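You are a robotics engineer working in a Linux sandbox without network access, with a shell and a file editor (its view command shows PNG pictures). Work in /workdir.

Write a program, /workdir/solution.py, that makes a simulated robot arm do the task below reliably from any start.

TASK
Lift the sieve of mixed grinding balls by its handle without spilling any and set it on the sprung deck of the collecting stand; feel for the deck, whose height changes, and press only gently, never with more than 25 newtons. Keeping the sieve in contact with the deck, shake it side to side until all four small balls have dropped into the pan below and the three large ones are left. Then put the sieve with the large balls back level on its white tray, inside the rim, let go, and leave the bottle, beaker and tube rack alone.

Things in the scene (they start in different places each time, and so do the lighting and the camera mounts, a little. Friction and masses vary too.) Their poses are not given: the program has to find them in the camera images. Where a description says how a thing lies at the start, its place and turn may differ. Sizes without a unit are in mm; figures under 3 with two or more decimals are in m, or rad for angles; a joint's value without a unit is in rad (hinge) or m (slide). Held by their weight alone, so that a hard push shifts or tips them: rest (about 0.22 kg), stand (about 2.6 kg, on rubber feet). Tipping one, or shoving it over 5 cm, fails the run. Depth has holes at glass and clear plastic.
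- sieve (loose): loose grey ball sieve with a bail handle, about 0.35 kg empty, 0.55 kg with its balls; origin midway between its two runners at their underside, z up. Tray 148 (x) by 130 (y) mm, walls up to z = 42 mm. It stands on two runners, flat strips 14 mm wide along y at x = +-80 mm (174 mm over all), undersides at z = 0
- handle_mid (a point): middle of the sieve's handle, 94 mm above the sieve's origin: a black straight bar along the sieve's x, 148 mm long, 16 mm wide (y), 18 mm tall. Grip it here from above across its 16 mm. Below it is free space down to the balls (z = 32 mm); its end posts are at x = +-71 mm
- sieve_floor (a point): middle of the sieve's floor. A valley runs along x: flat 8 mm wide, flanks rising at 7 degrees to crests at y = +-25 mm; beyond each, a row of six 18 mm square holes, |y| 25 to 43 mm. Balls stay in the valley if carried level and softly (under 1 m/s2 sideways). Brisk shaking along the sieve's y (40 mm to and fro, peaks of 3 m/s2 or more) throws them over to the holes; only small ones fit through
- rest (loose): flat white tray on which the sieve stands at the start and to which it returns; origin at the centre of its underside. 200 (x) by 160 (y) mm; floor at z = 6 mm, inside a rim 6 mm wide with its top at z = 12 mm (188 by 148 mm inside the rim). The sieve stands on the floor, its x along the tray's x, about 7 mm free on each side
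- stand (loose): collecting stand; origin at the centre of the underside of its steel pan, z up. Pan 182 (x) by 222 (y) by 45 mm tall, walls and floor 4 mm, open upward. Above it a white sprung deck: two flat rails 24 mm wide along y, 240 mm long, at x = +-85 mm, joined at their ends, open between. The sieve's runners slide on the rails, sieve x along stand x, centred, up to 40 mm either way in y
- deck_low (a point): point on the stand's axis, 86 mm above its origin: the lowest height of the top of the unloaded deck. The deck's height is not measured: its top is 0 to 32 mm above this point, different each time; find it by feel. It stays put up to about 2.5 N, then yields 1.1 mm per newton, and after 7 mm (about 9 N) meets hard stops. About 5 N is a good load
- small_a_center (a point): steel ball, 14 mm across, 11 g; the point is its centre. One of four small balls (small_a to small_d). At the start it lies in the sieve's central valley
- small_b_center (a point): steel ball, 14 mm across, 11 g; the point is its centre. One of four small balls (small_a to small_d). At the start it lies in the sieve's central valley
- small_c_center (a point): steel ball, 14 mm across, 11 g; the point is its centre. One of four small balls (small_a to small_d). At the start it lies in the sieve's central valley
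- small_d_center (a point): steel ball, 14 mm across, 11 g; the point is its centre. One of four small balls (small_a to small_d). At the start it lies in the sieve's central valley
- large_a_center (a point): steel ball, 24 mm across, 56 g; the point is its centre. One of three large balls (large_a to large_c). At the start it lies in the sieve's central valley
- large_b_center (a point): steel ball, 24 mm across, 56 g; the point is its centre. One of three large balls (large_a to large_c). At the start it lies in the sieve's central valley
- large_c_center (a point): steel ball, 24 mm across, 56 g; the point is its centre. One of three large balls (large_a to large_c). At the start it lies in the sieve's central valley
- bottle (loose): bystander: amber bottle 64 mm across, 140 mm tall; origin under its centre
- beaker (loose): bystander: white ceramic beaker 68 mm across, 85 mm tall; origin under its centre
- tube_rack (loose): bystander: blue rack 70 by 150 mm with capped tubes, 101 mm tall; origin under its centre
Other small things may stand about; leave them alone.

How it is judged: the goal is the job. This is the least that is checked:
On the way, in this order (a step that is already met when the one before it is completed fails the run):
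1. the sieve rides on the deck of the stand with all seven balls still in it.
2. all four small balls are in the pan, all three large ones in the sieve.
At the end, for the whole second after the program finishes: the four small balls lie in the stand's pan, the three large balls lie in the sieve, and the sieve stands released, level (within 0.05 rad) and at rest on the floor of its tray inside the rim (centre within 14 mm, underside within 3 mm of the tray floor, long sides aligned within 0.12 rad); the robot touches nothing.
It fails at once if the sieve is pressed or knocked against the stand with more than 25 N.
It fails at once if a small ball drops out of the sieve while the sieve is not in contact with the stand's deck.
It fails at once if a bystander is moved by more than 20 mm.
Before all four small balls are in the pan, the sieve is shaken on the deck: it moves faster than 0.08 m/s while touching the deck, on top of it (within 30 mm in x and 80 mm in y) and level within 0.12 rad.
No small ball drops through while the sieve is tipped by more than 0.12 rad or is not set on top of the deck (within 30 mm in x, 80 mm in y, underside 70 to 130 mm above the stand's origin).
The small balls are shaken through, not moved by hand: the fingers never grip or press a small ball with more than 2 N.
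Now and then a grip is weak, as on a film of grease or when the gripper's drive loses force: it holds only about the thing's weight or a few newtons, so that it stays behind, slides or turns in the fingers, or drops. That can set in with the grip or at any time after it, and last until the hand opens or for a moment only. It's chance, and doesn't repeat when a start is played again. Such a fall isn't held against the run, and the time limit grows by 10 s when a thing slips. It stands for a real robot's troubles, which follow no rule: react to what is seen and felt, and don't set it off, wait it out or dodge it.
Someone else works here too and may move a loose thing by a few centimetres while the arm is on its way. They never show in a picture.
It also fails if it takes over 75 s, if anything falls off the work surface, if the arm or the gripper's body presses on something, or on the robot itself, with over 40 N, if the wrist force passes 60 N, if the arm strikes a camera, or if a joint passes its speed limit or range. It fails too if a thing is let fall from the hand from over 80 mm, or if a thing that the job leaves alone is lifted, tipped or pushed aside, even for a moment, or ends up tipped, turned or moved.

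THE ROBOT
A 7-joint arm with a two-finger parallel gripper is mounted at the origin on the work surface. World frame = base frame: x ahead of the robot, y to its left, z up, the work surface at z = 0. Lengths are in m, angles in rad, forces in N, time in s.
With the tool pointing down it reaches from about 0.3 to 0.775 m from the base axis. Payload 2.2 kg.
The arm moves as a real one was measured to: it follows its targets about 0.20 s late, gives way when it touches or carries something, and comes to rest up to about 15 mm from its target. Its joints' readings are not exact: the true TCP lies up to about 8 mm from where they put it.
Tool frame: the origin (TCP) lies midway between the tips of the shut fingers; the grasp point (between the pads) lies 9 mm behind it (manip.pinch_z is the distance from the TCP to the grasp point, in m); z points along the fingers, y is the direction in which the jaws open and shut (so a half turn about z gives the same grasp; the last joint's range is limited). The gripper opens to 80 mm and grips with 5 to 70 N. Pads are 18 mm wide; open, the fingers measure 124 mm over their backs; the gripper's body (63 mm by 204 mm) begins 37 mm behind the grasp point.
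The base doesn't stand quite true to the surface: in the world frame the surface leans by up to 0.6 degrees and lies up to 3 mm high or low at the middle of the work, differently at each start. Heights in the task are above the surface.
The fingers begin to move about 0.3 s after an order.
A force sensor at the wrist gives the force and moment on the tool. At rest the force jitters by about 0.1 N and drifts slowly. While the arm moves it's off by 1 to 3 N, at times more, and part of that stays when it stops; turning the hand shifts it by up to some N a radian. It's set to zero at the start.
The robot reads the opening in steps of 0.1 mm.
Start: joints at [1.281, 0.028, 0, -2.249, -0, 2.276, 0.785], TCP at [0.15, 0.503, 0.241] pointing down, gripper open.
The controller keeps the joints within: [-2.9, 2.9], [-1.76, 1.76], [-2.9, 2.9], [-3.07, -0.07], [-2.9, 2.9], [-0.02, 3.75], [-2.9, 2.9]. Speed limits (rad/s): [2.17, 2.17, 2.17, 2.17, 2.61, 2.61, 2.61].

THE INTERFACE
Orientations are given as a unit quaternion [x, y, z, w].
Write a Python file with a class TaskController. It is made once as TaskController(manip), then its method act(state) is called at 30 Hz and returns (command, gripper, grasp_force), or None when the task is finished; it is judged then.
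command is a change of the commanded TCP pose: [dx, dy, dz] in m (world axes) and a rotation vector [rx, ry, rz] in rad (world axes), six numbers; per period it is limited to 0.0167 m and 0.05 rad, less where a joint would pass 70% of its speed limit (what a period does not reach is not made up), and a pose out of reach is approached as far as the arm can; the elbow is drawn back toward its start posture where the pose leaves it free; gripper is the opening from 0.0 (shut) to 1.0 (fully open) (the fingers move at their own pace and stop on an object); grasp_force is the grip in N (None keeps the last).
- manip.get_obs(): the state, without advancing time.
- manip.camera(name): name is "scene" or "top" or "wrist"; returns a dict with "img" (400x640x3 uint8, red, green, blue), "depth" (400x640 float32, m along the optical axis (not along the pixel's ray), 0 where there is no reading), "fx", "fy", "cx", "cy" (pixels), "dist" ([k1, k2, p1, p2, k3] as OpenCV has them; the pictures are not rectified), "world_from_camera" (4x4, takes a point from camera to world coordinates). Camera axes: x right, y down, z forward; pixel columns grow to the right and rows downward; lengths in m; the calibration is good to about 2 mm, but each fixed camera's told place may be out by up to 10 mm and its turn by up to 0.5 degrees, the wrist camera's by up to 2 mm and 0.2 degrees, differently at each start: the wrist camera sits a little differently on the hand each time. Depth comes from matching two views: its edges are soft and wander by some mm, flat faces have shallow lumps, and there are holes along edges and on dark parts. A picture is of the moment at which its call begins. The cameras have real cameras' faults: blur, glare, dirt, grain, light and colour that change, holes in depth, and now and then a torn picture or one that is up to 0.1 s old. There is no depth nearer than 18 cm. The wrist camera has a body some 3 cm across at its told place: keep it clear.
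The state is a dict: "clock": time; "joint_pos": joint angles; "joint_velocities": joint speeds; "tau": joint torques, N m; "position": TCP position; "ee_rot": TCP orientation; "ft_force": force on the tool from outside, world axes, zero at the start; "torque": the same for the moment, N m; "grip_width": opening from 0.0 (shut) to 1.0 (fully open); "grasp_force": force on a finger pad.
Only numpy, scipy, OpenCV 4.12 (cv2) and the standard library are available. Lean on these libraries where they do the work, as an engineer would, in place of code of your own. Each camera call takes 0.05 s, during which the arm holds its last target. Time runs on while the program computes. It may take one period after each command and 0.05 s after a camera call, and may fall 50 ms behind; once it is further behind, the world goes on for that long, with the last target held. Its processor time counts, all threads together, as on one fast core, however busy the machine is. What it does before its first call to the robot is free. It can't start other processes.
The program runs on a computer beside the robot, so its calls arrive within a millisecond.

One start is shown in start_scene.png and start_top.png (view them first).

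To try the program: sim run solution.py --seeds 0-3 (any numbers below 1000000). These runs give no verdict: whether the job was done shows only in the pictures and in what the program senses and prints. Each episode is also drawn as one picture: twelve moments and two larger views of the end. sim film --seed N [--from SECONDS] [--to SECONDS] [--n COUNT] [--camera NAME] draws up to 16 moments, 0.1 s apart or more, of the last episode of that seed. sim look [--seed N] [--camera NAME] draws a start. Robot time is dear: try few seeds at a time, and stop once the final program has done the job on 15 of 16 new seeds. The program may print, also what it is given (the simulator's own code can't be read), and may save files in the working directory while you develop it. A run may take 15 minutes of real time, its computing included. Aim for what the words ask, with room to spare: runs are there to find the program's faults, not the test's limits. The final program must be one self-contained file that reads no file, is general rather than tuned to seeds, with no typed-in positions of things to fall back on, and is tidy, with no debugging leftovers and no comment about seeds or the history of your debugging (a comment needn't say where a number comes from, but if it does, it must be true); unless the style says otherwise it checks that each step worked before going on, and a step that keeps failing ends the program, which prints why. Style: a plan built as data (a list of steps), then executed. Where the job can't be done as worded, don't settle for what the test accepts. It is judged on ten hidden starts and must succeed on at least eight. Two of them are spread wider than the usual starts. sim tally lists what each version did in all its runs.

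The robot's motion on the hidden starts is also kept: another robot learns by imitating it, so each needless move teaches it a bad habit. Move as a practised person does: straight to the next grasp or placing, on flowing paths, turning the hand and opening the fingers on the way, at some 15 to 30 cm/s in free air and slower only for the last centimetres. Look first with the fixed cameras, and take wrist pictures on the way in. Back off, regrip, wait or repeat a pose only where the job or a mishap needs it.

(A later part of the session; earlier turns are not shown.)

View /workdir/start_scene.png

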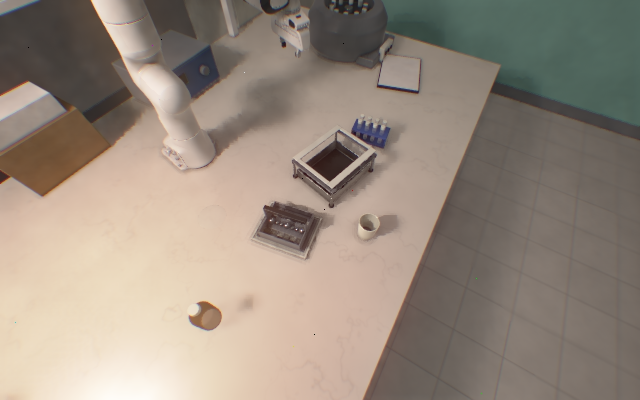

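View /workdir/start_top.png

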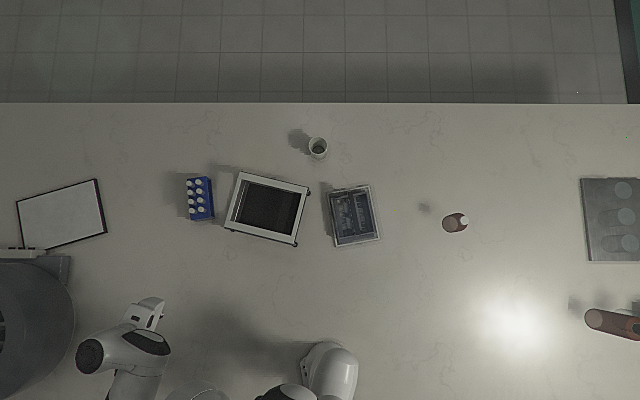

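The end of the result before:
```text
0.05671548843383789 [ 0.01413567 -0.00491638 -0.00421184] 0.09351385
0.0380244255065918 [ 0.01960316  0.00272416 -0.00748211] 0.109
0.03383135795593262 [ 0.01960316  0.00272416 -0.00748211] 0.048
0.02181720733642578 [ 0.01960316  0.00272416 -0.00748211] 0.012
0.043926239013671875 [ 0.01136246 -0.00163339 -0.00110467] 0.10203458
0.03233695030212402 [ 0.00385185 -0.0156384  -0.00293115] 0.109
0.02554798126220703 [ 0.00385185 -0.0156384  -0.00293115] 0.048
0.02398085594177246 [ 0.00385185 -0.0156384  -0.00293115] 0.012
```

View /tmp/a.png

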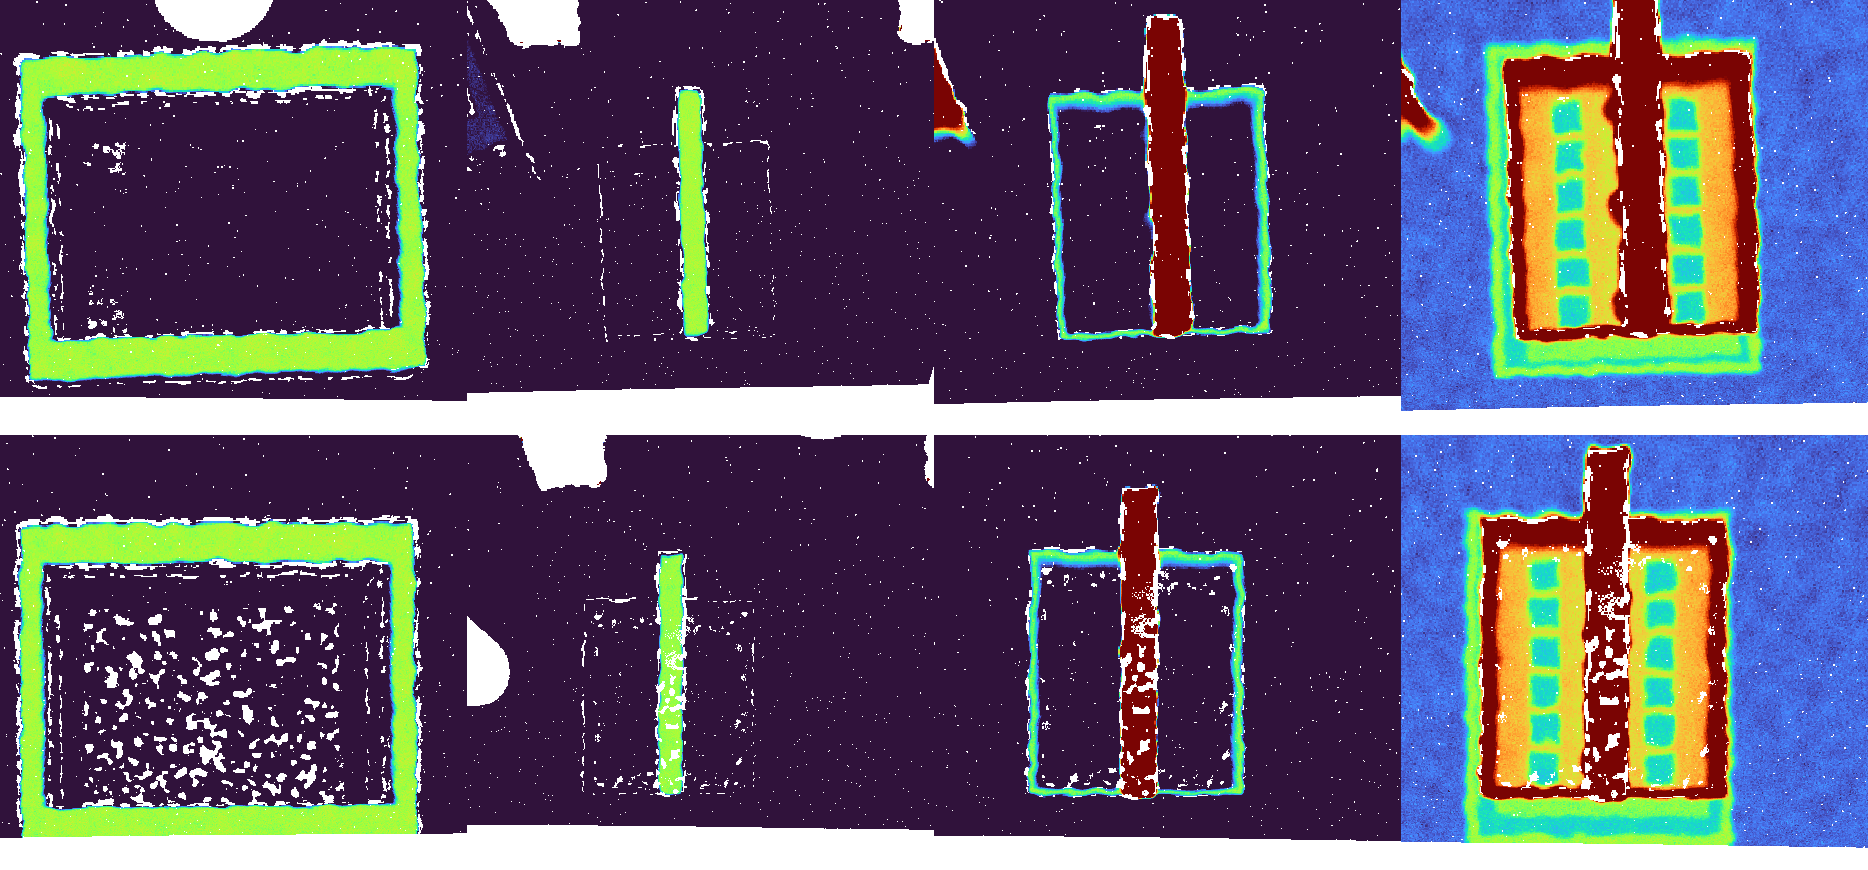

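```bash
cd /workdir; cat > v1.py <<'E'
from collections import namedtuple
from functools import lru_cache

import cv2
import numpy as np
from scipy.spatial.transform import Rotation

cv2.setNumThreads(1)

def turn(angle):
    c, s = np.cos(angle), np.sin(angle)
    return np.array([[c, -s], [s, c]])

def box(x, y, half_x, half_y):
    return (np.abs(x) <= half_x) & (np.abs(y) <= half_y)

def grid(half, cell):
    nx, ny = np.round(np.array(half) / cell).astype(int)
    return np.dstack(np.meshgrid(np.arange(-nx, nx + 1), np.arange(-ny, ny + 1), indexing="ij")) * cell

def soft_box(xy, half_x, half_y, cell):
    return np.prod(np.clip(0.5 + ((half_x, half_y) - np.abs(xy)) / (2 * cell), 0, 1), axis=-1)

Face = namedtuple("Face", "level drop outer inner")
HANDLE = Face(0.103, 0.010, (0.074, 0.008), None)
WALLS = Face(0.042, 0.008, (0.074, 0.065), (0.070, 0.061))
DECK = Face(0.0, 0.010, (0.097, 0.120), (0.073, 0.108))
TRAY = Face(0.012, 0.0075, (0.100, 0.080), None)

@lru_cache(None)
def stencil(face, cell, angle):
    margin = max(0.008, 4 * cell)
    ox, oy = face.outer
    xy = grid(np.full(2, np.hypot(ox, oy) + margin), cell) @ turn(angle)
    solid = soft_box(xy, ox, oy, cell)
    near = soft_box(xy, ox + margin, oy + margin, cell)
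    if face.inner:
        solid -= soft_box(xy, *face.inner, cell)
        near -= soft_box(xy, face.inner[0] - margin, face.inner[1] - margin, cell)
    else:
        core = soft_box(xy, ox - margin, oy - margin, cell) if oy > 2 * margin else 0
        solid, near = solid - core, near - core
    return (2 * solid - near).astype(np.float32)

class View:
    rays = {}
    def __init__(self, name, shot):
        self.img = shot["img"]
        self.focal, self.centre = np.array([shot["fx"], shot["fy"]]), np.array([shot["cx"], shot["cy"]])
        self.dist = shot["dist"]
        self.R, self.eye = shot["world_from_camera"][:3, :3], shot["world_from_camera"][:3, 3]
        depth = shot["depth"]
        if name not in self.rays:
            v, u = np.indices(depth.shape, np.float32)
            x, y = (u - shot["cx"]) / shot["fx"], (v - shot["cy"]) / shot["fy"]
            g = 1 / self.bulge(x * x + y * y)
            self.rays[name] = np.dstack([x * g, y * g, np.ones_like(x)]).astype(np.float32)
        rays = self.rays[name]
        pts = (rays[::6, ::6] * depth[::6, ::6, None])[depth[::6, ::6] > 0] @ self.R.T + self.eye
        self.plane = self.fit_surface(pts)
        n = np.array([-self.plane[0], -self.plane[1], 1])
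        self.height = (rays @ (n @ self.R).astype(np.float32)) * depth + np.float32(n @ self.eye - self.plane[2])
        self.height[depth <= 0] = np.nan

    def bulge(self, r2):
        k = self.dist
        return 1 + r2 * (k[0] + r2 * (k[1] + r2 * k[4]))

    @staticmethod
    def fit_surface(pts):
        pts = pts[(np.abs(pts[:, 2]) < 0.035)&(np.hypot(pts[:,0]-.5,pts[:,1])<.6)]
        if len(pts)<50: return np.zeros(3)
        A = np.c_[pts[:, :2], np.ones(len(pts))]
        w = np.array([0, 0, np.percentile(pts[:, 2],40)])
        for tol in (0.012, 0.006, 0.003, 0.003):
            k = np.abs(A @ w - pts[:, 2]) < tol
            w = np.linalg.lstsq(A[k], pts[k, 2], rcond=None)[0]
        return w

    def surface(self, xy):
        return xy @ self.plane[:2] + self.plane[2]

    def sample(self, image, xy, level):
        p = (np.dstack([xy, self.surface(xy) + level]) - self.eye) @ self.R
        x, y = p[..., 0] / p[..., 2], p[..., 1] / p[..., 2]
        g = self.bulge(np.minimum(x * x + y * y, 2))
        u, v = x * g * self.focal[0] + self.centre[0], y * g * self.focal[1] + self.centre[1]
        return cv2.remap(image, u.astype(np.float32), v.astype(np.float32), cv2.INTER_NEAREST, borderValue=np.nan)

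    def locate(self, face, level, guess, reach, angles, cell, drop=None, skip=None):
        drop = drop or face.drop
        size = (stencil(face, cell, 0.0).shape[0] // 2) * cell
        xy = grid(size + np.broadcast_to(reach, 2), cell) @ turn(guess[2]).T + guess[:2]
        h = self.sample(self.height, xy, level) - level
        seen = h < max(drop, 0.01)
        if skip is not None:
            q = (xy - skip[:2]) @ turn(skip[2]); seen &= ~box(q[..., 0], q[..., 1], .12, .145)
        evidence = np.where(seen, np.clip((h + drop) / 0.002, -1, 1), 0).astype(np.float32)
        score = np.array([cv2.matchTemplate(evidence, stencil(face, cell, a), cv2.TM_CCORR) for a in angles])
        at = np.array(np.unravel_index(score.argmax(), score.shape))
        fine = at.astype(float)
        for ax, e in enumerate(np.eye(3, dtype=int)):
            if 0 < at[ax] < score.shape[ax] - 1:
                lo, mid, hi = (score[tuple(at + k * e)] for k in (-1, 0, 1))
                fine[ax] += 0.5 * (hi - lo) / max(2 * mid - lo - hi, 1e-6)
        shift = (fine[1:] - (np.array(score.shape[1:]) - 1) / 2) * cell
        pose = np.r_[guess[:2] + turn(guess[2]) @ shift, guess[2] + np.interp(fine[0], range(len(angles)), angles)]
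        T = stencil(face, cell, angles[at[0]])
        win = np.s_[at[1]:at[1] + T.shape[0], at[2]:at[2] + T.shape[1]]
        on, off, e, s = T > .5, T < -.5, evidence[win], seen[win]
        fit = (e[on].sum() / max(s[on].sum(), 1) - e[off].sum() / max(s[off].sum(), 1)) / 2
        top = h[win][on & (e > 0)]
        return pose, fit, s[on].mean(), level + (np.median(top) if len(top) else 0)

ALL = tuple(np.radians(np.arange(-90, 90, 5)))
NEAR = tuple(np.radians(np.arange(-12, 12.1, 3)))
FINE = tuple(np.radians(np.arange(-4.5, 4.6, 1.5)))
WORK = np.array([.5, 0, 0])

def down(yaw):
    return Rotation.from_euler("xz", [np.pi, yaw])

class Path:
    def __init__(self, start):
        self.base, self.strokes = np.array(start, float), []
    def at(self, t):
        p = self.base.copy()
        for t0, T, d in self.strokes:
            u = min(max((t - t0) / T, 0), 1)
            p += d * u ** 3 * (10 - 15 * u + 6 * u * u)
        return p
    @property
    def goal(self): return self.at(np.inf)
    @property
    def end(self): return max((t0 + T for t0, T, _ in self.strokes), default=0)
    def add(self, t0, T, goal):
        self.strokes.append((t0, T, np.nan_to_num(np.array(goal, float) - self.goal)))

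N = np.nan
class TaskController:
    def __init__(s, manip):
        s.m = manip; s.g = None; s.grip = 1.; s.trim = np.zeros(6); s.gain = np.ones(6); s.extra = np.zeros(3)
    def act(s, st):
        s.st = st; s.t = st["clock"]
        if s.g is None:
            s.p = st["position"].copy(); s.R = Rotation.from_quat(st["ee_rot"])
            x = s.R.apply([1, 0, 0]); s.path = Path([*s.p, np.arctan2(x[1], x[0])]); s.g = s.run()
        try: next(s.g)
        except StopIteration: return None
        st = s.st
        due = s.path.at(s.t - .23); speed = np.linalg.norm((s.path.at(s.t - .13) - s.path.at(s.t - .33)) * [1, 1, 1, .2]) / .2
        err = np.r_[due[:3] - st["position"], (down(due[3]) * Rotation.from_quat(st["ee_rot"]).inv()).as_rotvec()]
        s.trim += err * s.gain * 2.0 / 30 / (1 + (speed / .1) ** 2)
        s.trim = np.clip(s.trim, -np.repeat([.03, .06], 3), np.repeat([.03, .06], 3))
        ref = s.path.at(s.t)
        dp = ref[:3] + s.trim[:3] + s.extra - s.p
        dr = (Rotation.from_rotvec(s.trim[3:]) * down(ref[3]) * s.R.inv()).as_rotvec()
        dp *= min(1, .0166 / max(np.linalg.norm(dp), 1e-9)); dr *= min(1, .045 / max(np.linalg.norm(dr), 1e-9))
        s.p = s.p + dp; s.R = Rotation.from_rotvec(dr) * s.R
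        return np.r_[dp, dr], s.grip, 60
    def look(s, n):
        v = View(n, s.m.camera(n)); s.st = s.m.get_obs(); s.t = s.st["clock"]; return v
    def until(s, t):
        while s.t < t: yield
    def wait(s, d): yield from s.until(s.t + d)
    def fz(s, n=8):
        f = []
        for _ in range(n):
            f.append(s.st["ft_force"][2]); yield
        return np.mean(f)
    def run(s):
        P = s.path
        v = s.look("top")
        r = v.locate(DECK, .102, WORK, (.25, .45), ALL, .006, drop=.03); stand = r[0]; print(r)
        r = v.locate(HANDLE, .109, WORK, (.25, .45), ALL, .006, drop=.03, skip=stand); sieve = r[0]; print(r)
        r = v.locate(DECK, .102, stand, .02, NEAR, .003, drop=.03); stand = r[0]; deck = r[3]; print(r)
        r = v.locate(HANDLE, .109, sieve, .02, NEAR, .003, drop=.03); sieve = r[0]; print(r)
        s.look("scene")
        T = np.linalg.norm(sieve[:2] - s.p[:2]) / .22 + .3; t0 = s.t
        P.add(t0, T, [*sieve[:2], .26, sieve[2]]); s.grip = .7
        yield from s.until(t0 + T - .4)
        P.add(s.t, 1.5, [N, N, .091, N])
        for k in range(3):
            yield from s.wait(.25)
            v = s.look("wrist"); r = v.locate(HANDLE, .109, sieve, .03, FINE, .002); print(s.t, s.st["position"], r)
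            print('  walls', v.locate(WALLS, .048, sieve, .03, FINE, .002), '\n  tray', v.locate(TRAY, .012, sieve, .03, FINE, .002))
            if r[1] > .7 and r[2] > .7:
                sieve = r[0]; z0 = v.surface(sieve[:2]); P.add(s.t, .6, [*sieve[:2], z0 + .1 - .0088, sieve[2]])
        yield from s.until(P.end + .2)
        s.grip = 0; yield from s.wait(.4); s.gain[:] = 0
        yield from s.wait(.7)
        f0 = yield from s.fz(); pick = s.st["position"].copy(); print("grasp", pick, P.goal, s.st["grip_width"], s.st["grasp_force"], f0)
        s.look("wrist"); s.gain[:] = 1
        zc = z0 + deck + .03 + .085
        P.add(s.t, 1.3, [N, N, zc, N]); yield from s.until(P.end + .1); s.look("wrist")
        P.add(s.t, 2.4, [*stand[:2], N, stand[2]])
        while s.t < P.end + .1:
            yield from s.wait(.35); s.look("wrist")
        s.look("top"); s.look("scene")
        fw = yield from s.fz(); print("carry", fw)
        s.gain[2] = 0
        P.add(s.t, .6, [N, N, zc - .018, N]); yield from s.wait(.5)
        n = 0
        while n < 8:
            load = s.st["ft_force"][2] - fw
            s.extra[2] -= np.clip((5 - load) * .004, -.02, .015) / 30
            n = n + 1 if load > 4.3 else 0
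            if load > 1.5: s.gain[:] = 0
            yield
        print("deck", s.t, s.st["position"], deck)
        s.look("wrist")
        ey = np.r_[turn(stand[2])[:, 1], 0]
        for bout in range(4):
            f = 1.6; D = 4 / f; t0 = s.t
            while s.t < t0 + D:
                t = s.t - t0; e = min(1, t * f * 2, (D - t) * f * 2)
                s.extra[:2] = ey[:2] * .046 * e * np.sin(2 * np.pi * f * t)
                s.extra[2] -= np.clip((5 - (s.st["ft_force"][2] - fw)) * .001, -.01, .01) / 30
                yield
            s.extra[:2] = 0
            yield from s.wait(.5); s.look("wrist"); yield from s.wait(.5); s.look("wrist")
        s.gain[:] = 1; s.trim[2] += s.extra[2]; s.extra[2] = 0; P.base[2] += s.st["position"][2]-P.goal[2]; s.trim[2] = s.p[2]-P.goal[2]
        P.add(s.t, .8, [N, N, zc, N]); yield from s.until(P.end); s.look("top"); s.look("scene")
        P.add(s.t, 2.4, [*pick[:2], N, sieve[2]])
        while s.t < P.end + .1:
            yield from s.wait(.3); s.look("wrist")
        s.look("top"); s.look("scene")
        fw = yield from s.fz(); print("carry", fw)
        P.add(s.t, 1.3, [N, N, pick[2] + .015, N]); yield from s.wait(.7); s.look("wrist"); yield from s.until(P.end+.3); s.look("wrist")
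        s.gain[2] = 0; n = 0
        while n < 3:
            load = s.st["ft_force"][2] - fw
            s.extra[2] -= np.clip((5 - load) * .005, -.02, .02) / 30
            n = n + 1 if load > 4 else 0
            yield
        print("placed", s.t, s.st["position"], pick)
        s.gain[:] = 0; s.grip = .7; yield from s.wait(.7)
        P.add(s.t, 1., [N, N, .24, N]); yield from s.until(P.end + .2); s.look("wrist")
E
cat > hook.py <<'E'

import pickle as _pk, os as _os, time as _tm
_Base = TaskController
class _M:
    def __init__(s, m, pics): s.m, s.pics, s.pinch_z = m, pics, m.pinch_z
    def get_obs(s): return s.m.get_obs()
    def camera(s, n):
        o = s.m.get_obs(); c = s.m.camera(n); s.pics.append((n, o, c)); return c
class TaskController(_Base):
    def __init__(s, m):
        s._pics, s._log = [], []; s._n = 0
        _Base.__init__(s, _M(m, s._pics))
    def _save(s):
        fn = f'/workdir/data/run_{int(_tm.time()*10)%10**6}_{_os.getpid()%1000}.pkl'
        _pk.dump((s._log, s._pics), open(fn, 'wb')); print(fn)
    def act(s, st):
        try: r = _Base.act(s, st)
        except Exception: s._save(); raise
        if st['clock'] > 73: r = None
        if r is None: s._save()
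        else: s._log.append(dict(st, u=np.array(r[0]), grip=r[1]))
        return r
E
cat v1.py hook.py > dev.py; sim run dev.py --seeds 0-2
```

```text
seed 0: stopped at 36.73 s: the program stopped with an error, or used up its computing time (36.73 s, 0.07 s of it while the program computed)
  peaks (forces smoothed over 0.04 s; joint_speed as a share of its limit): {'wrist_N': 7.13, 'joint_speed': 0.25}
  printed:
    Traceback (most recent call last):
      File "/workdir/dev.py", line 258, in act
        if r is None: s._save()
                      ~~~~~~~^^
      File "/workdir/dev.py", line 253, in _save
        _pk.dump((s._log, s._pics), open(fn, 'wb')); print(fn)
        ~~~~~~~~^^^^^^^^^^^^^^^^^^^^^^^^^^^^^^^^^^^
    OSError: [Errno 27] File too large
    (array([ 0.46424984, -0.16484275,  0.10695206]), np.float64(0.9205374891419206), np.float64(0.8881118881118881), np.float32(0.08780581))
    (array([ 0.62132016,  0.06528322, -0.24511082]), np.float64(0.9272781240529028), np.float64(0.7435897435897436), np.float32(0.09537387))
    (array([ 0.46443673, -0.16518463,  0.11215978]), np.float64(0.9095633630754982), np.float64(0.8942857142857142), np.float32(0.08734673))
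    (array([ 0.62910732,  0.06301872, -0.2291386 ]), np.float64(0.9297870608931738), np.float64(0.5850622406639004), np.float32(0.09537387))
    3.35 [0.62043558 0.06248569 0.25856706] (array([ 0.62761656,  0.05867396, -0.21396503]), np.float64(0.9688258460973105), np.float64(0.9804305283757339), np.float32(0.1091259))
      walls (array([ 0.62968367,  0.05876801, -0.20924651]), np.float64(0.7443815488726311), np.float64(0.8925925925925926), np.float32(0.045703113)) 
      tray (array([ 0.62529897,  0.05807704, -0.22208768]), np.float64(0.968554242374732), np.float64(0.7625482625482626), np.float32(0.011107609))
    3.6667 [0.62431632 0.06265542 0.23963103] (array([ 0.62755251,  0.05854021, -0.21430258]), np.float64(0.9834408863120088), np.float64(0.9960861056751468), np.float32(0.10907998))
      walls (array([ 0.62919712,  0.05845927, -0.20805648]), np.float64(0.8454956129763138), np.float64(0.823076923076923), np.float32(0.045898467)) 
      tray (array([ 0.62498554,  0.05795372, -0.22156277]), np.float64(0.9484788621297398), np.float64(0.7104247104247104), np.float32(0.011242181))
    3.9833 [0.62859603 0.06140456 0.1884797 ] (array([ 0.62708554,  0.05868267, -0.20953967]), np.float64(0.9993470085991754), np.float64(0.7045009784735812), np.float32(0.109295145))
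      walls (array([ 0.62835922,  0.0589491 , -0.20568471]), np.float64(0.89098102135751), np.float64(0.8), np.float32(0.047147796)) 
      tray (array([ 0.62385307,  0.0582814 , -0.21834703]), np.float64(0.8981175754253122), np.float64(0.638996138996139), np.float32(0.011252701))
    grasp [0.63058516 0.06012482 0.09278308] [ 0.62708554  0.05868267  0.09609568 -0.20953967] 0.19267080745341617 60.00925362110138 0.24984886679831364
    carry -5.930139679022952
    deck 13.3167 [ 0.4634206  -0.16519116  0.17654406] 0.08734673
    carry -5.490657302118247
    placed 34.75 [0.63049193 0.05945282 0.09306466] [0.63058516 0.06012482 0.09278308]
seed 1: stopped at 37.13 s: the program stopped with an error, or used up its computing time (37.13 s, 0.1 s of it while the program computed)
  peaks (forces smoothed over 0.04 s; joint_speed as a share of its limit): {'wrist_N': 7.7, 'joint_speed': 0.33}
  printed:
    Traceback (most recent call last):
      File "/workdir/dev.py", line 258, in act
        if r is None: s._save()
                      ~~~~~~~^^
      File "/workdir/dev.py", line 253, in _save
        _pk.dump((s._log, s._pics), open(fn, 'wb')); print(fn)
        ~~~~~~~~^^^^^^^^^^^^^^^^^^^^^^^^^^^^^^^^^^^
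    OSError: [Errno 27] File too large
    (array([ 0.4320437 ,  0.1178834 , -0.03571444]), np.float64(0.9106933210155073), np.float64(0.9084507042253521), np.float32(0.09582752))
    (array([ 0.5573262 , -0.24095601,  0.24380349]), np.float64(0.9076039163689864), np.float64(0.9743589743589743), np.float32(0.0978533))
    (array([ 0.43216576,  0.11720294, -0.03931458]), np.float64(0.9060663822346697), np.float64(0.8978571428571429), np.float32(0.093999386))
    (array([ 0.55397478, -0.24224933,  0.23189619]), np.float64(0.910118578822168), np.float64(0.9585062240663901), np.float32(0.09532642))
    4.2833 [ 0.54987762 -0.24018302  0.25846369] (array([ 0.56861497, -0.26153975,  0.23326808]), np.float64(0.9762905066093189), np.float64(0.8180039138943248), np.float32(0.10863471))
      walls (array([ 0.56972176, -0.26228673,  0.238499  ]), np.float64(0.747896686564899), np.float64(0.8307692307692308), np.float32(0.044350088)) 
      tray (array([ 0.57026292, -0.26471123,  0.24172088]), np.float64(0.8876577534495058), np.float64(0.8667953667953668), np.float32(0.010650098))
    4.6 [ 0.55238015 -0.24152633  0.24017235] (array([ 0.56871309, -0.26181326,  0.23461283]), np.float64(0.9583418294453301), np.float64(0.87279843444227), np.float32(0.10861315))
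      walls (array([ 0.56951746, -0.26258849,  0.2379205 ]), np.float64(0.7368144697004835), np.float64(0.823076923076923), np.float32(0.044755206)) 
      tray (array([ 0.57040344, -0.26452141,  0.24321648]), np.float64(0.9061399822626062), np.float64(0.6312741312741312), np.float32(0.010985613))
    4.9167 [ 0.56048871 -0.25358526  0.18827163] (array([ 0.56775456, -0.26166998,  0.23669433]), np.float64(0.9970006204949409), np.float64(0.6829745596868885), np.float32(0.10866148))
      walls (array([ 0.56881545, -0.26203256,  0.23934724]), np.float64(0.7750854386688033), np.float64(0.8076923076923077), np.float32(0.04583499)) 
      tray (array([ 0.56889524, -0.26412292,  0.23904116]), np.float64(0.9345374750119392), np.float64(0.5945945945945946), np.float32(0.010920048))
    grasp [ 0.57282745 -0.26237164  0.09272331] [ 0.56871309 -0.26181326  0.09438651  0.23461283] 0.19442236024844722 59.85206705689592 1.597717132991165
    carry -6.00300348804972
    deck 14.3167 [0.43117218 0.11745534 0.18461726] 0.093999386
    carry -5.5929303880721175
    placed 35.1167 [ 0.57488973 -0.26240664  0.10258118] [ 0.57282745 -0.26237164  0.09272331]
seed 2: stopped at 35.12 s: the program stopped with an error, or used up its computing time (35.12 s, 0.05 s of it while the program computed)
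  peaks (forces smoothed over 0.04 s; joint_speed as a share of its limit): {'wrist_N': 7.7, 'joint_speed': 0.24}; upsets: ['stand was moved 19 mm at 10.1 s']
  printed:
    Traceback (most recent call last):
      File "/workdir/dev.py", line 258, in act
        if r is None: s._save()
                      ~~~~~~~^^
      File "/workdir/dev.py", line 253, in _save
        _pk.dump((s._log, s._pics), open(fn, 'wb')); print(fn)
        ~~~~~~~~^^^^^^^^^^^^^^^^^^^^^^^^^^^^^^^^^^^
    OSError: [Errno 27] File too large
    (array([ 0.50331824, -0.05287241, -0.20762325]), np.float64(0.910673363150917), np.float64(0.9125874125874126), np.float32(0.09578031))
    (array([ 0.49344431,  0.25905565, -0.17825437]), np.float64(0.9056447664896647), np.float64(0.7692307692307693), np.float32(0.09670067))
    (array([ 0.50351201, -0.05329265, -0.21246955]), np.float64(0.8978611683598858), np.float64(0.9171428571428571), np.float32(0.09305692))
    (array([ 0.49244882,  0.25926079, -0.18261863]), np.float64(0.9205248955241795), np.float64(0.7427385892116183), np.float32(0.09589589))
    2.3 [0.48194908 0.25725018 0.25847152] (array([ 0.48920661,  0.26377509, -0.18863934]), np.float64(0.979895356609036), np.float64(0.9921722113502935), np.float32(0.108620204))
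      walls (array([ 0.49224421,  0.26379239, -0.18672597]), np.float64(0.7466647031221569), np.float64(0.8), np.float32(0.04511699)) 
      tray (array([ 0.49023548,  0.26499222, -0.1839598 ]), np.float64(0.9241219180828506), np.float64(0.8638996138996139), np.float32(0.010993212))
    2.6167 [0.48712955 0.25533126 0.24005917] (array([ 0.4904386 ,  0.26324281, -0.18715603]), np.float64(0.990758584119485), np.float64(0.9863013698630136), np.float32(0.10860103))
      walls (array([ 0.49162677,  0.26353237, -0.18385863]), np.float64(0.8384899968860324), np.float64(0.8), np.float32(0.0458591)) 
      tray (array([ 0.4899486 ,  0.26504921, -0.18605393]), np.float64(0.9382500216968828), np.float64(0.8108108108108109), np.float32(0.01114203))
    2.9333 [0.48853944 0.26318132 0.1881707 ] (array([ 0.48827407,  0.26363741, -0.18674089]), np.float64(0.9914985497792561), np.float64(0.7514677103718199), np.float32(0.108643144))
      walls (array([ 0.49094544,  0.26406079, -0.18535872]), np.float64(0.8978623503446885), np.float64(0.8), np.float32(0.04650387)) 
      tray (array([ 0.48865288,  0.26492311, -0.18489477]), np.float64(0.959899329147652), np.float64(0.6563706563706564), np.float32(0.011315808))
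    grasp [0.49015597 0.26592065 0.09250471] [ 0.48827407  0.26363741  0.09414804 -0.18674089] 0.19442236024844722 59.92627501487732 2.2057394652277003
    carry -5.2378619941377424
    deck 12.0 [ 0.50406351 -0.05365782  0.18472871] 0.09305692
    carry -4.753216126829393
    placed 33.1 [0.49109985 0.26558364 0.09933229] [0.49015597 0.26592065 0.09250471]
seed 0 drawn, picture: /workdir/pics/film_18_0.png
seed 1 drawn, picture: /workdir/pics/film_18_1.png
seed 2 drawn, picture: /workdir/pics/film_18_2.png
3 run
```

View /workdir/pics/film_18_0.png

```bash
cd /workdir; ls -la data | grep run; df -h . ; sim film --seed 0 --from 13 --to 28 --n 16 --camera wrist
```

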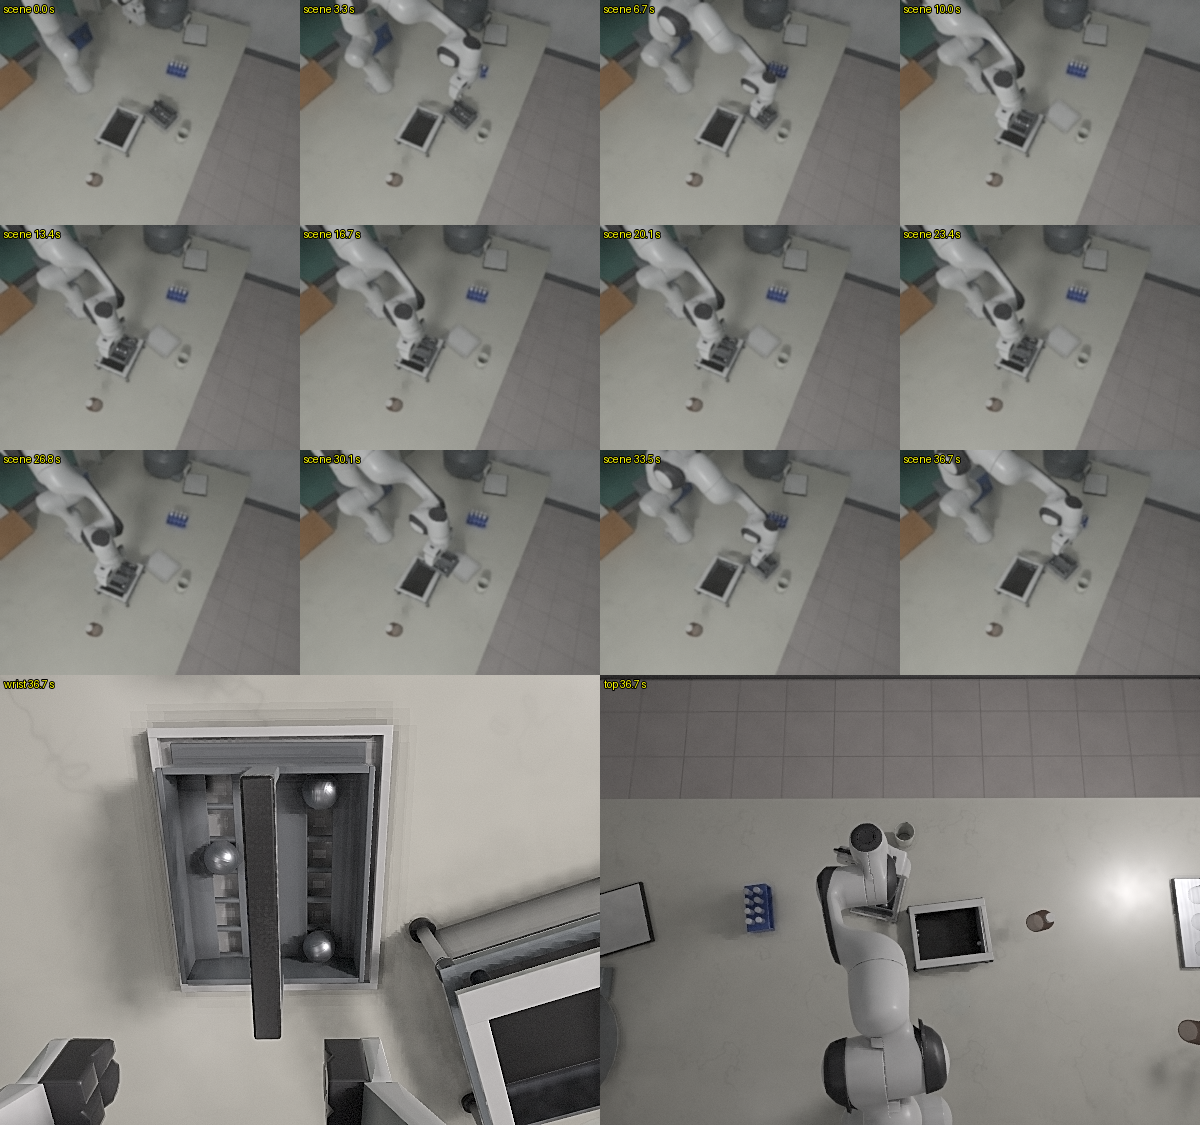

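```text
-rw-r--r-- 1 agent agent 67108864 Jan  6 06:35 run_173334_520.pkl
-rw-r--r-- 1 agent agent 67108864 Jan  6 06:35 run_173355_519.pkl
-rw-r--r-- 1 agent agent 67108864 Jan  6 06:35 run_173356_518.pkl
Filesystem      Size  Used Avail Use% Mounted on
/dev/vda        252G  2.4G   79G   3% /
picture: /workdir/pics/part_0_0.png
```

View /workdir/pics/part_0_0.png

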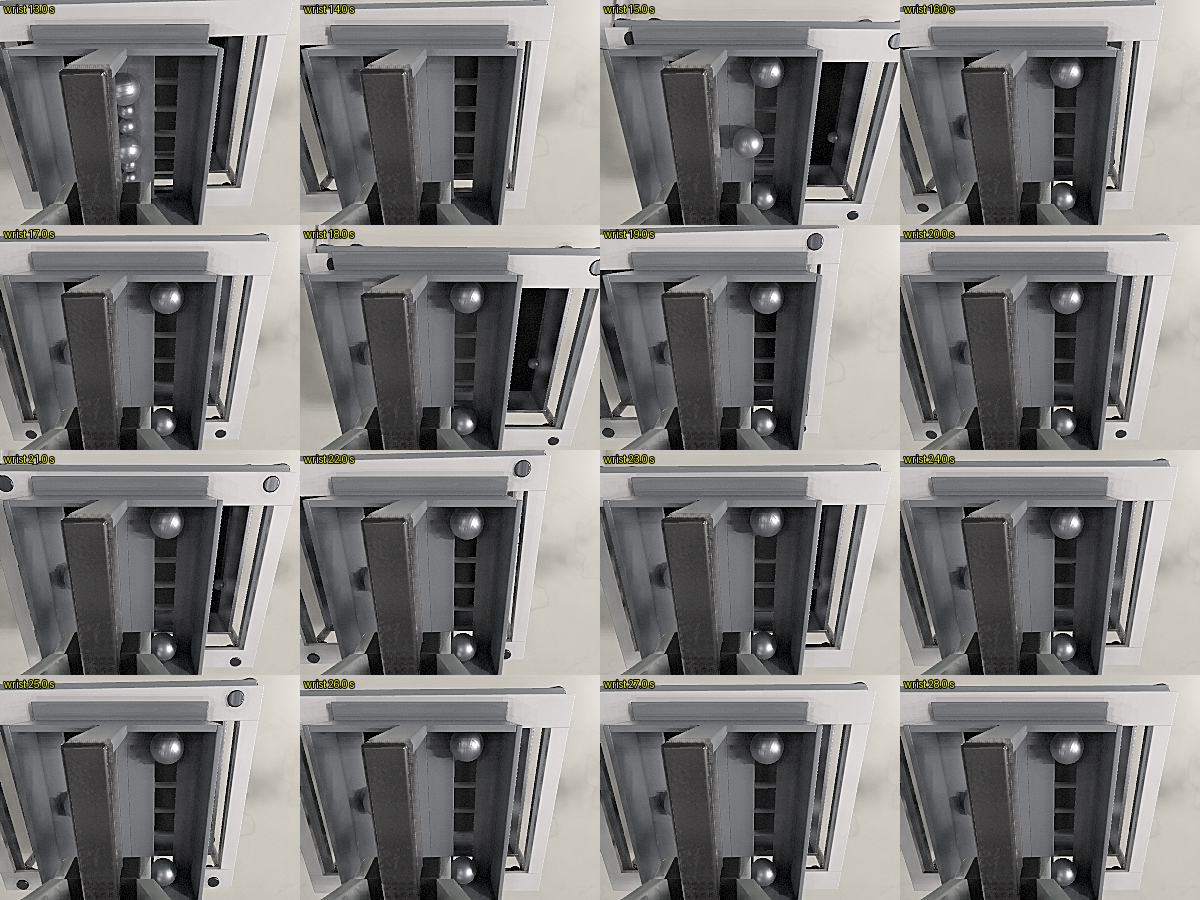

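View /workdir/pics/film_18_1.png

```bash
cd /workdir; rm data/run*; python3 - <<'E'
s=open('hook.py').read()
s=s.replace("""        fn = f'/workdir/data/run_{int(_tm.time()*10)%10**6}_{_os.getpid()%1000}.pkl'
        _pk.dump((s._log, s._pics), open(fn, 'wb')); print(fn)""","""        fn = f'/workdir/data/run_{int(_tm.time()*10)%10**6}_{_os.getpid()%1000}'
        _os.makedirs(fn); _pk.dump(s._log, open(fn + '/log.pkl', 'wb')); print(fn)
        for i, p in enumerate(s._pics): _pk.dump(p, open(f'{fn}/p{i:03d}.pkl', 'wb'))""")
open('hook.py','w').write(s)
E
cat v1.py hook.py > dev.py; sim run dev.py --seeds 1-2 | grep -v array
```

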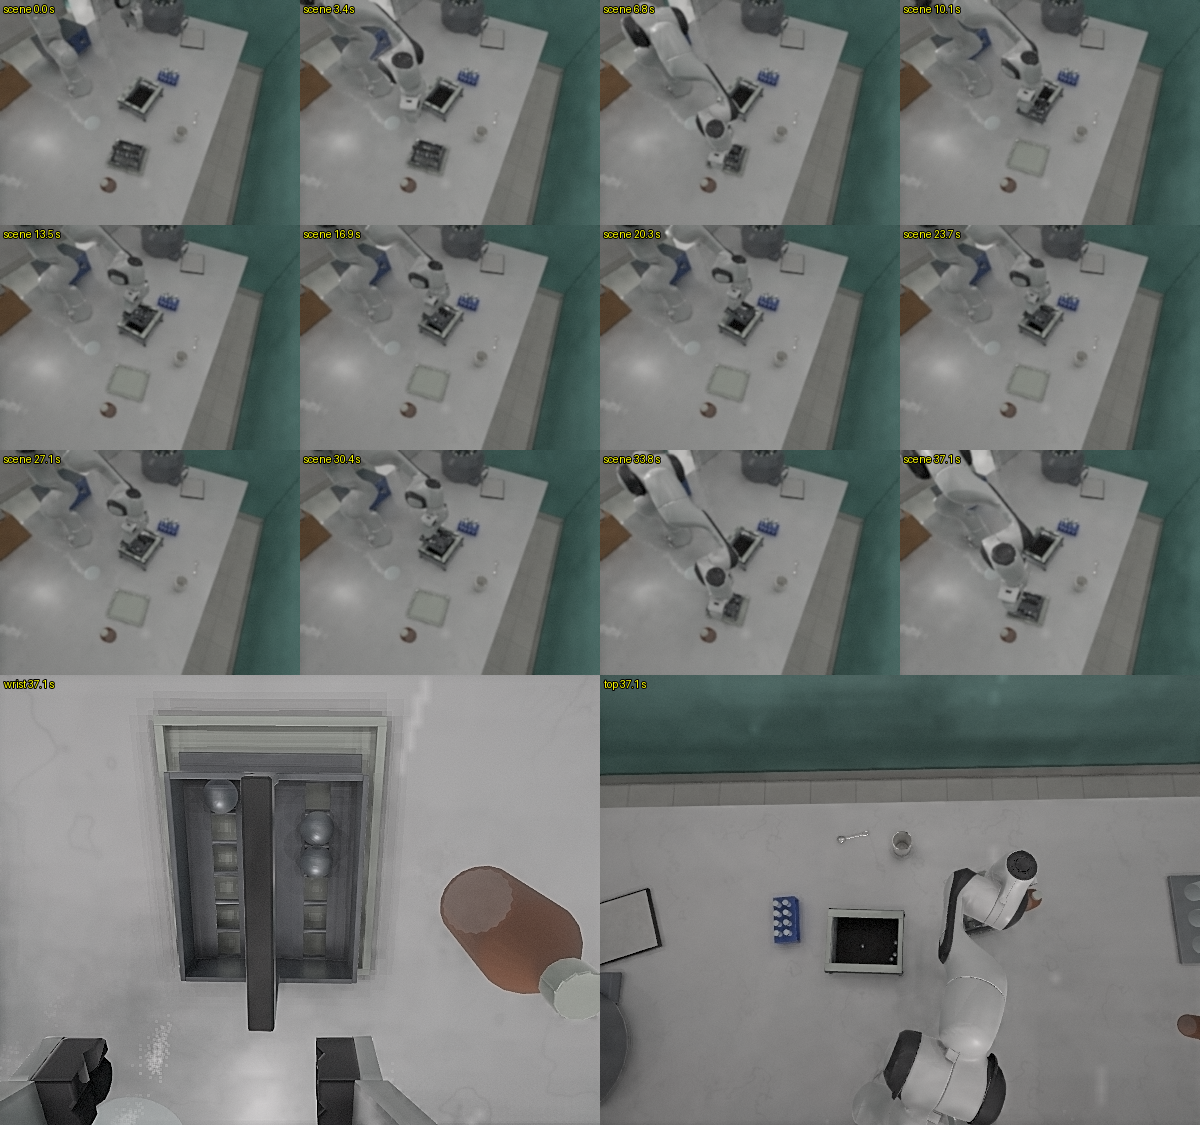

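```text
seed 1: ran (38.97 s, 0.12 s of it while the program computed)
  peaks (forces smoothed over 0.04 s; joint_speed as a share of its limit): {'wrist_N': 7.63, 'joint_speed': 0.33}
  printed:
    grasp [ 0.57279676 -0.26201065  0.09234085] [ 0.56882265 -0.26138711  0.09406007  0.23762083] 0.19442236024844722 59.81700175019796 1.6029659179338114
    carry -6.071418852994453
    deck 14.2417 [0.43117676 0.11746111 0.18437524] 0.093999386
    carry -5.6039761790467
    placed 35.6583 [ 0.57291247 -0.26199795  0.10073417] [ 0.57279676 -0.26201065  0.09234085]
    /workdir/data/run_174771_154
seed 2: ran (36.48 s, 0.12 s of it while the program computed)
  peaks (forces smoothed over 0.04 s; joint_speed as a share of its limit): {'wrist_N': 7.7, 'joint_speed': 0.24}; upsets: ['stand was moved 19 mm at 10.1 s']
  printed:
    grasp [0.49015597 0.26592065 0.09250471] [ 0.48827407  0.26363741  0.09414804 -0.18674089] 0.19442236024844722 59.92627501487732 2.2057394652277003
    carry -5.2378619941377424
    deck 12.0 [ 0.50406351 -0.05365782  0.18472871] 0.09305692
    carry -4.753216126829393
    placed 33.1 [0.49109985 0.26558364 0.09933229] [0.49015597 0.26592065 0.09250471]
    /workdir/data/run_174594_155
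seed 1 drawn, picture: /workdir/pics/film_20_1.png
seed 2 drawn, picture: /workdir/pics/film_20_2.png
2 run
```

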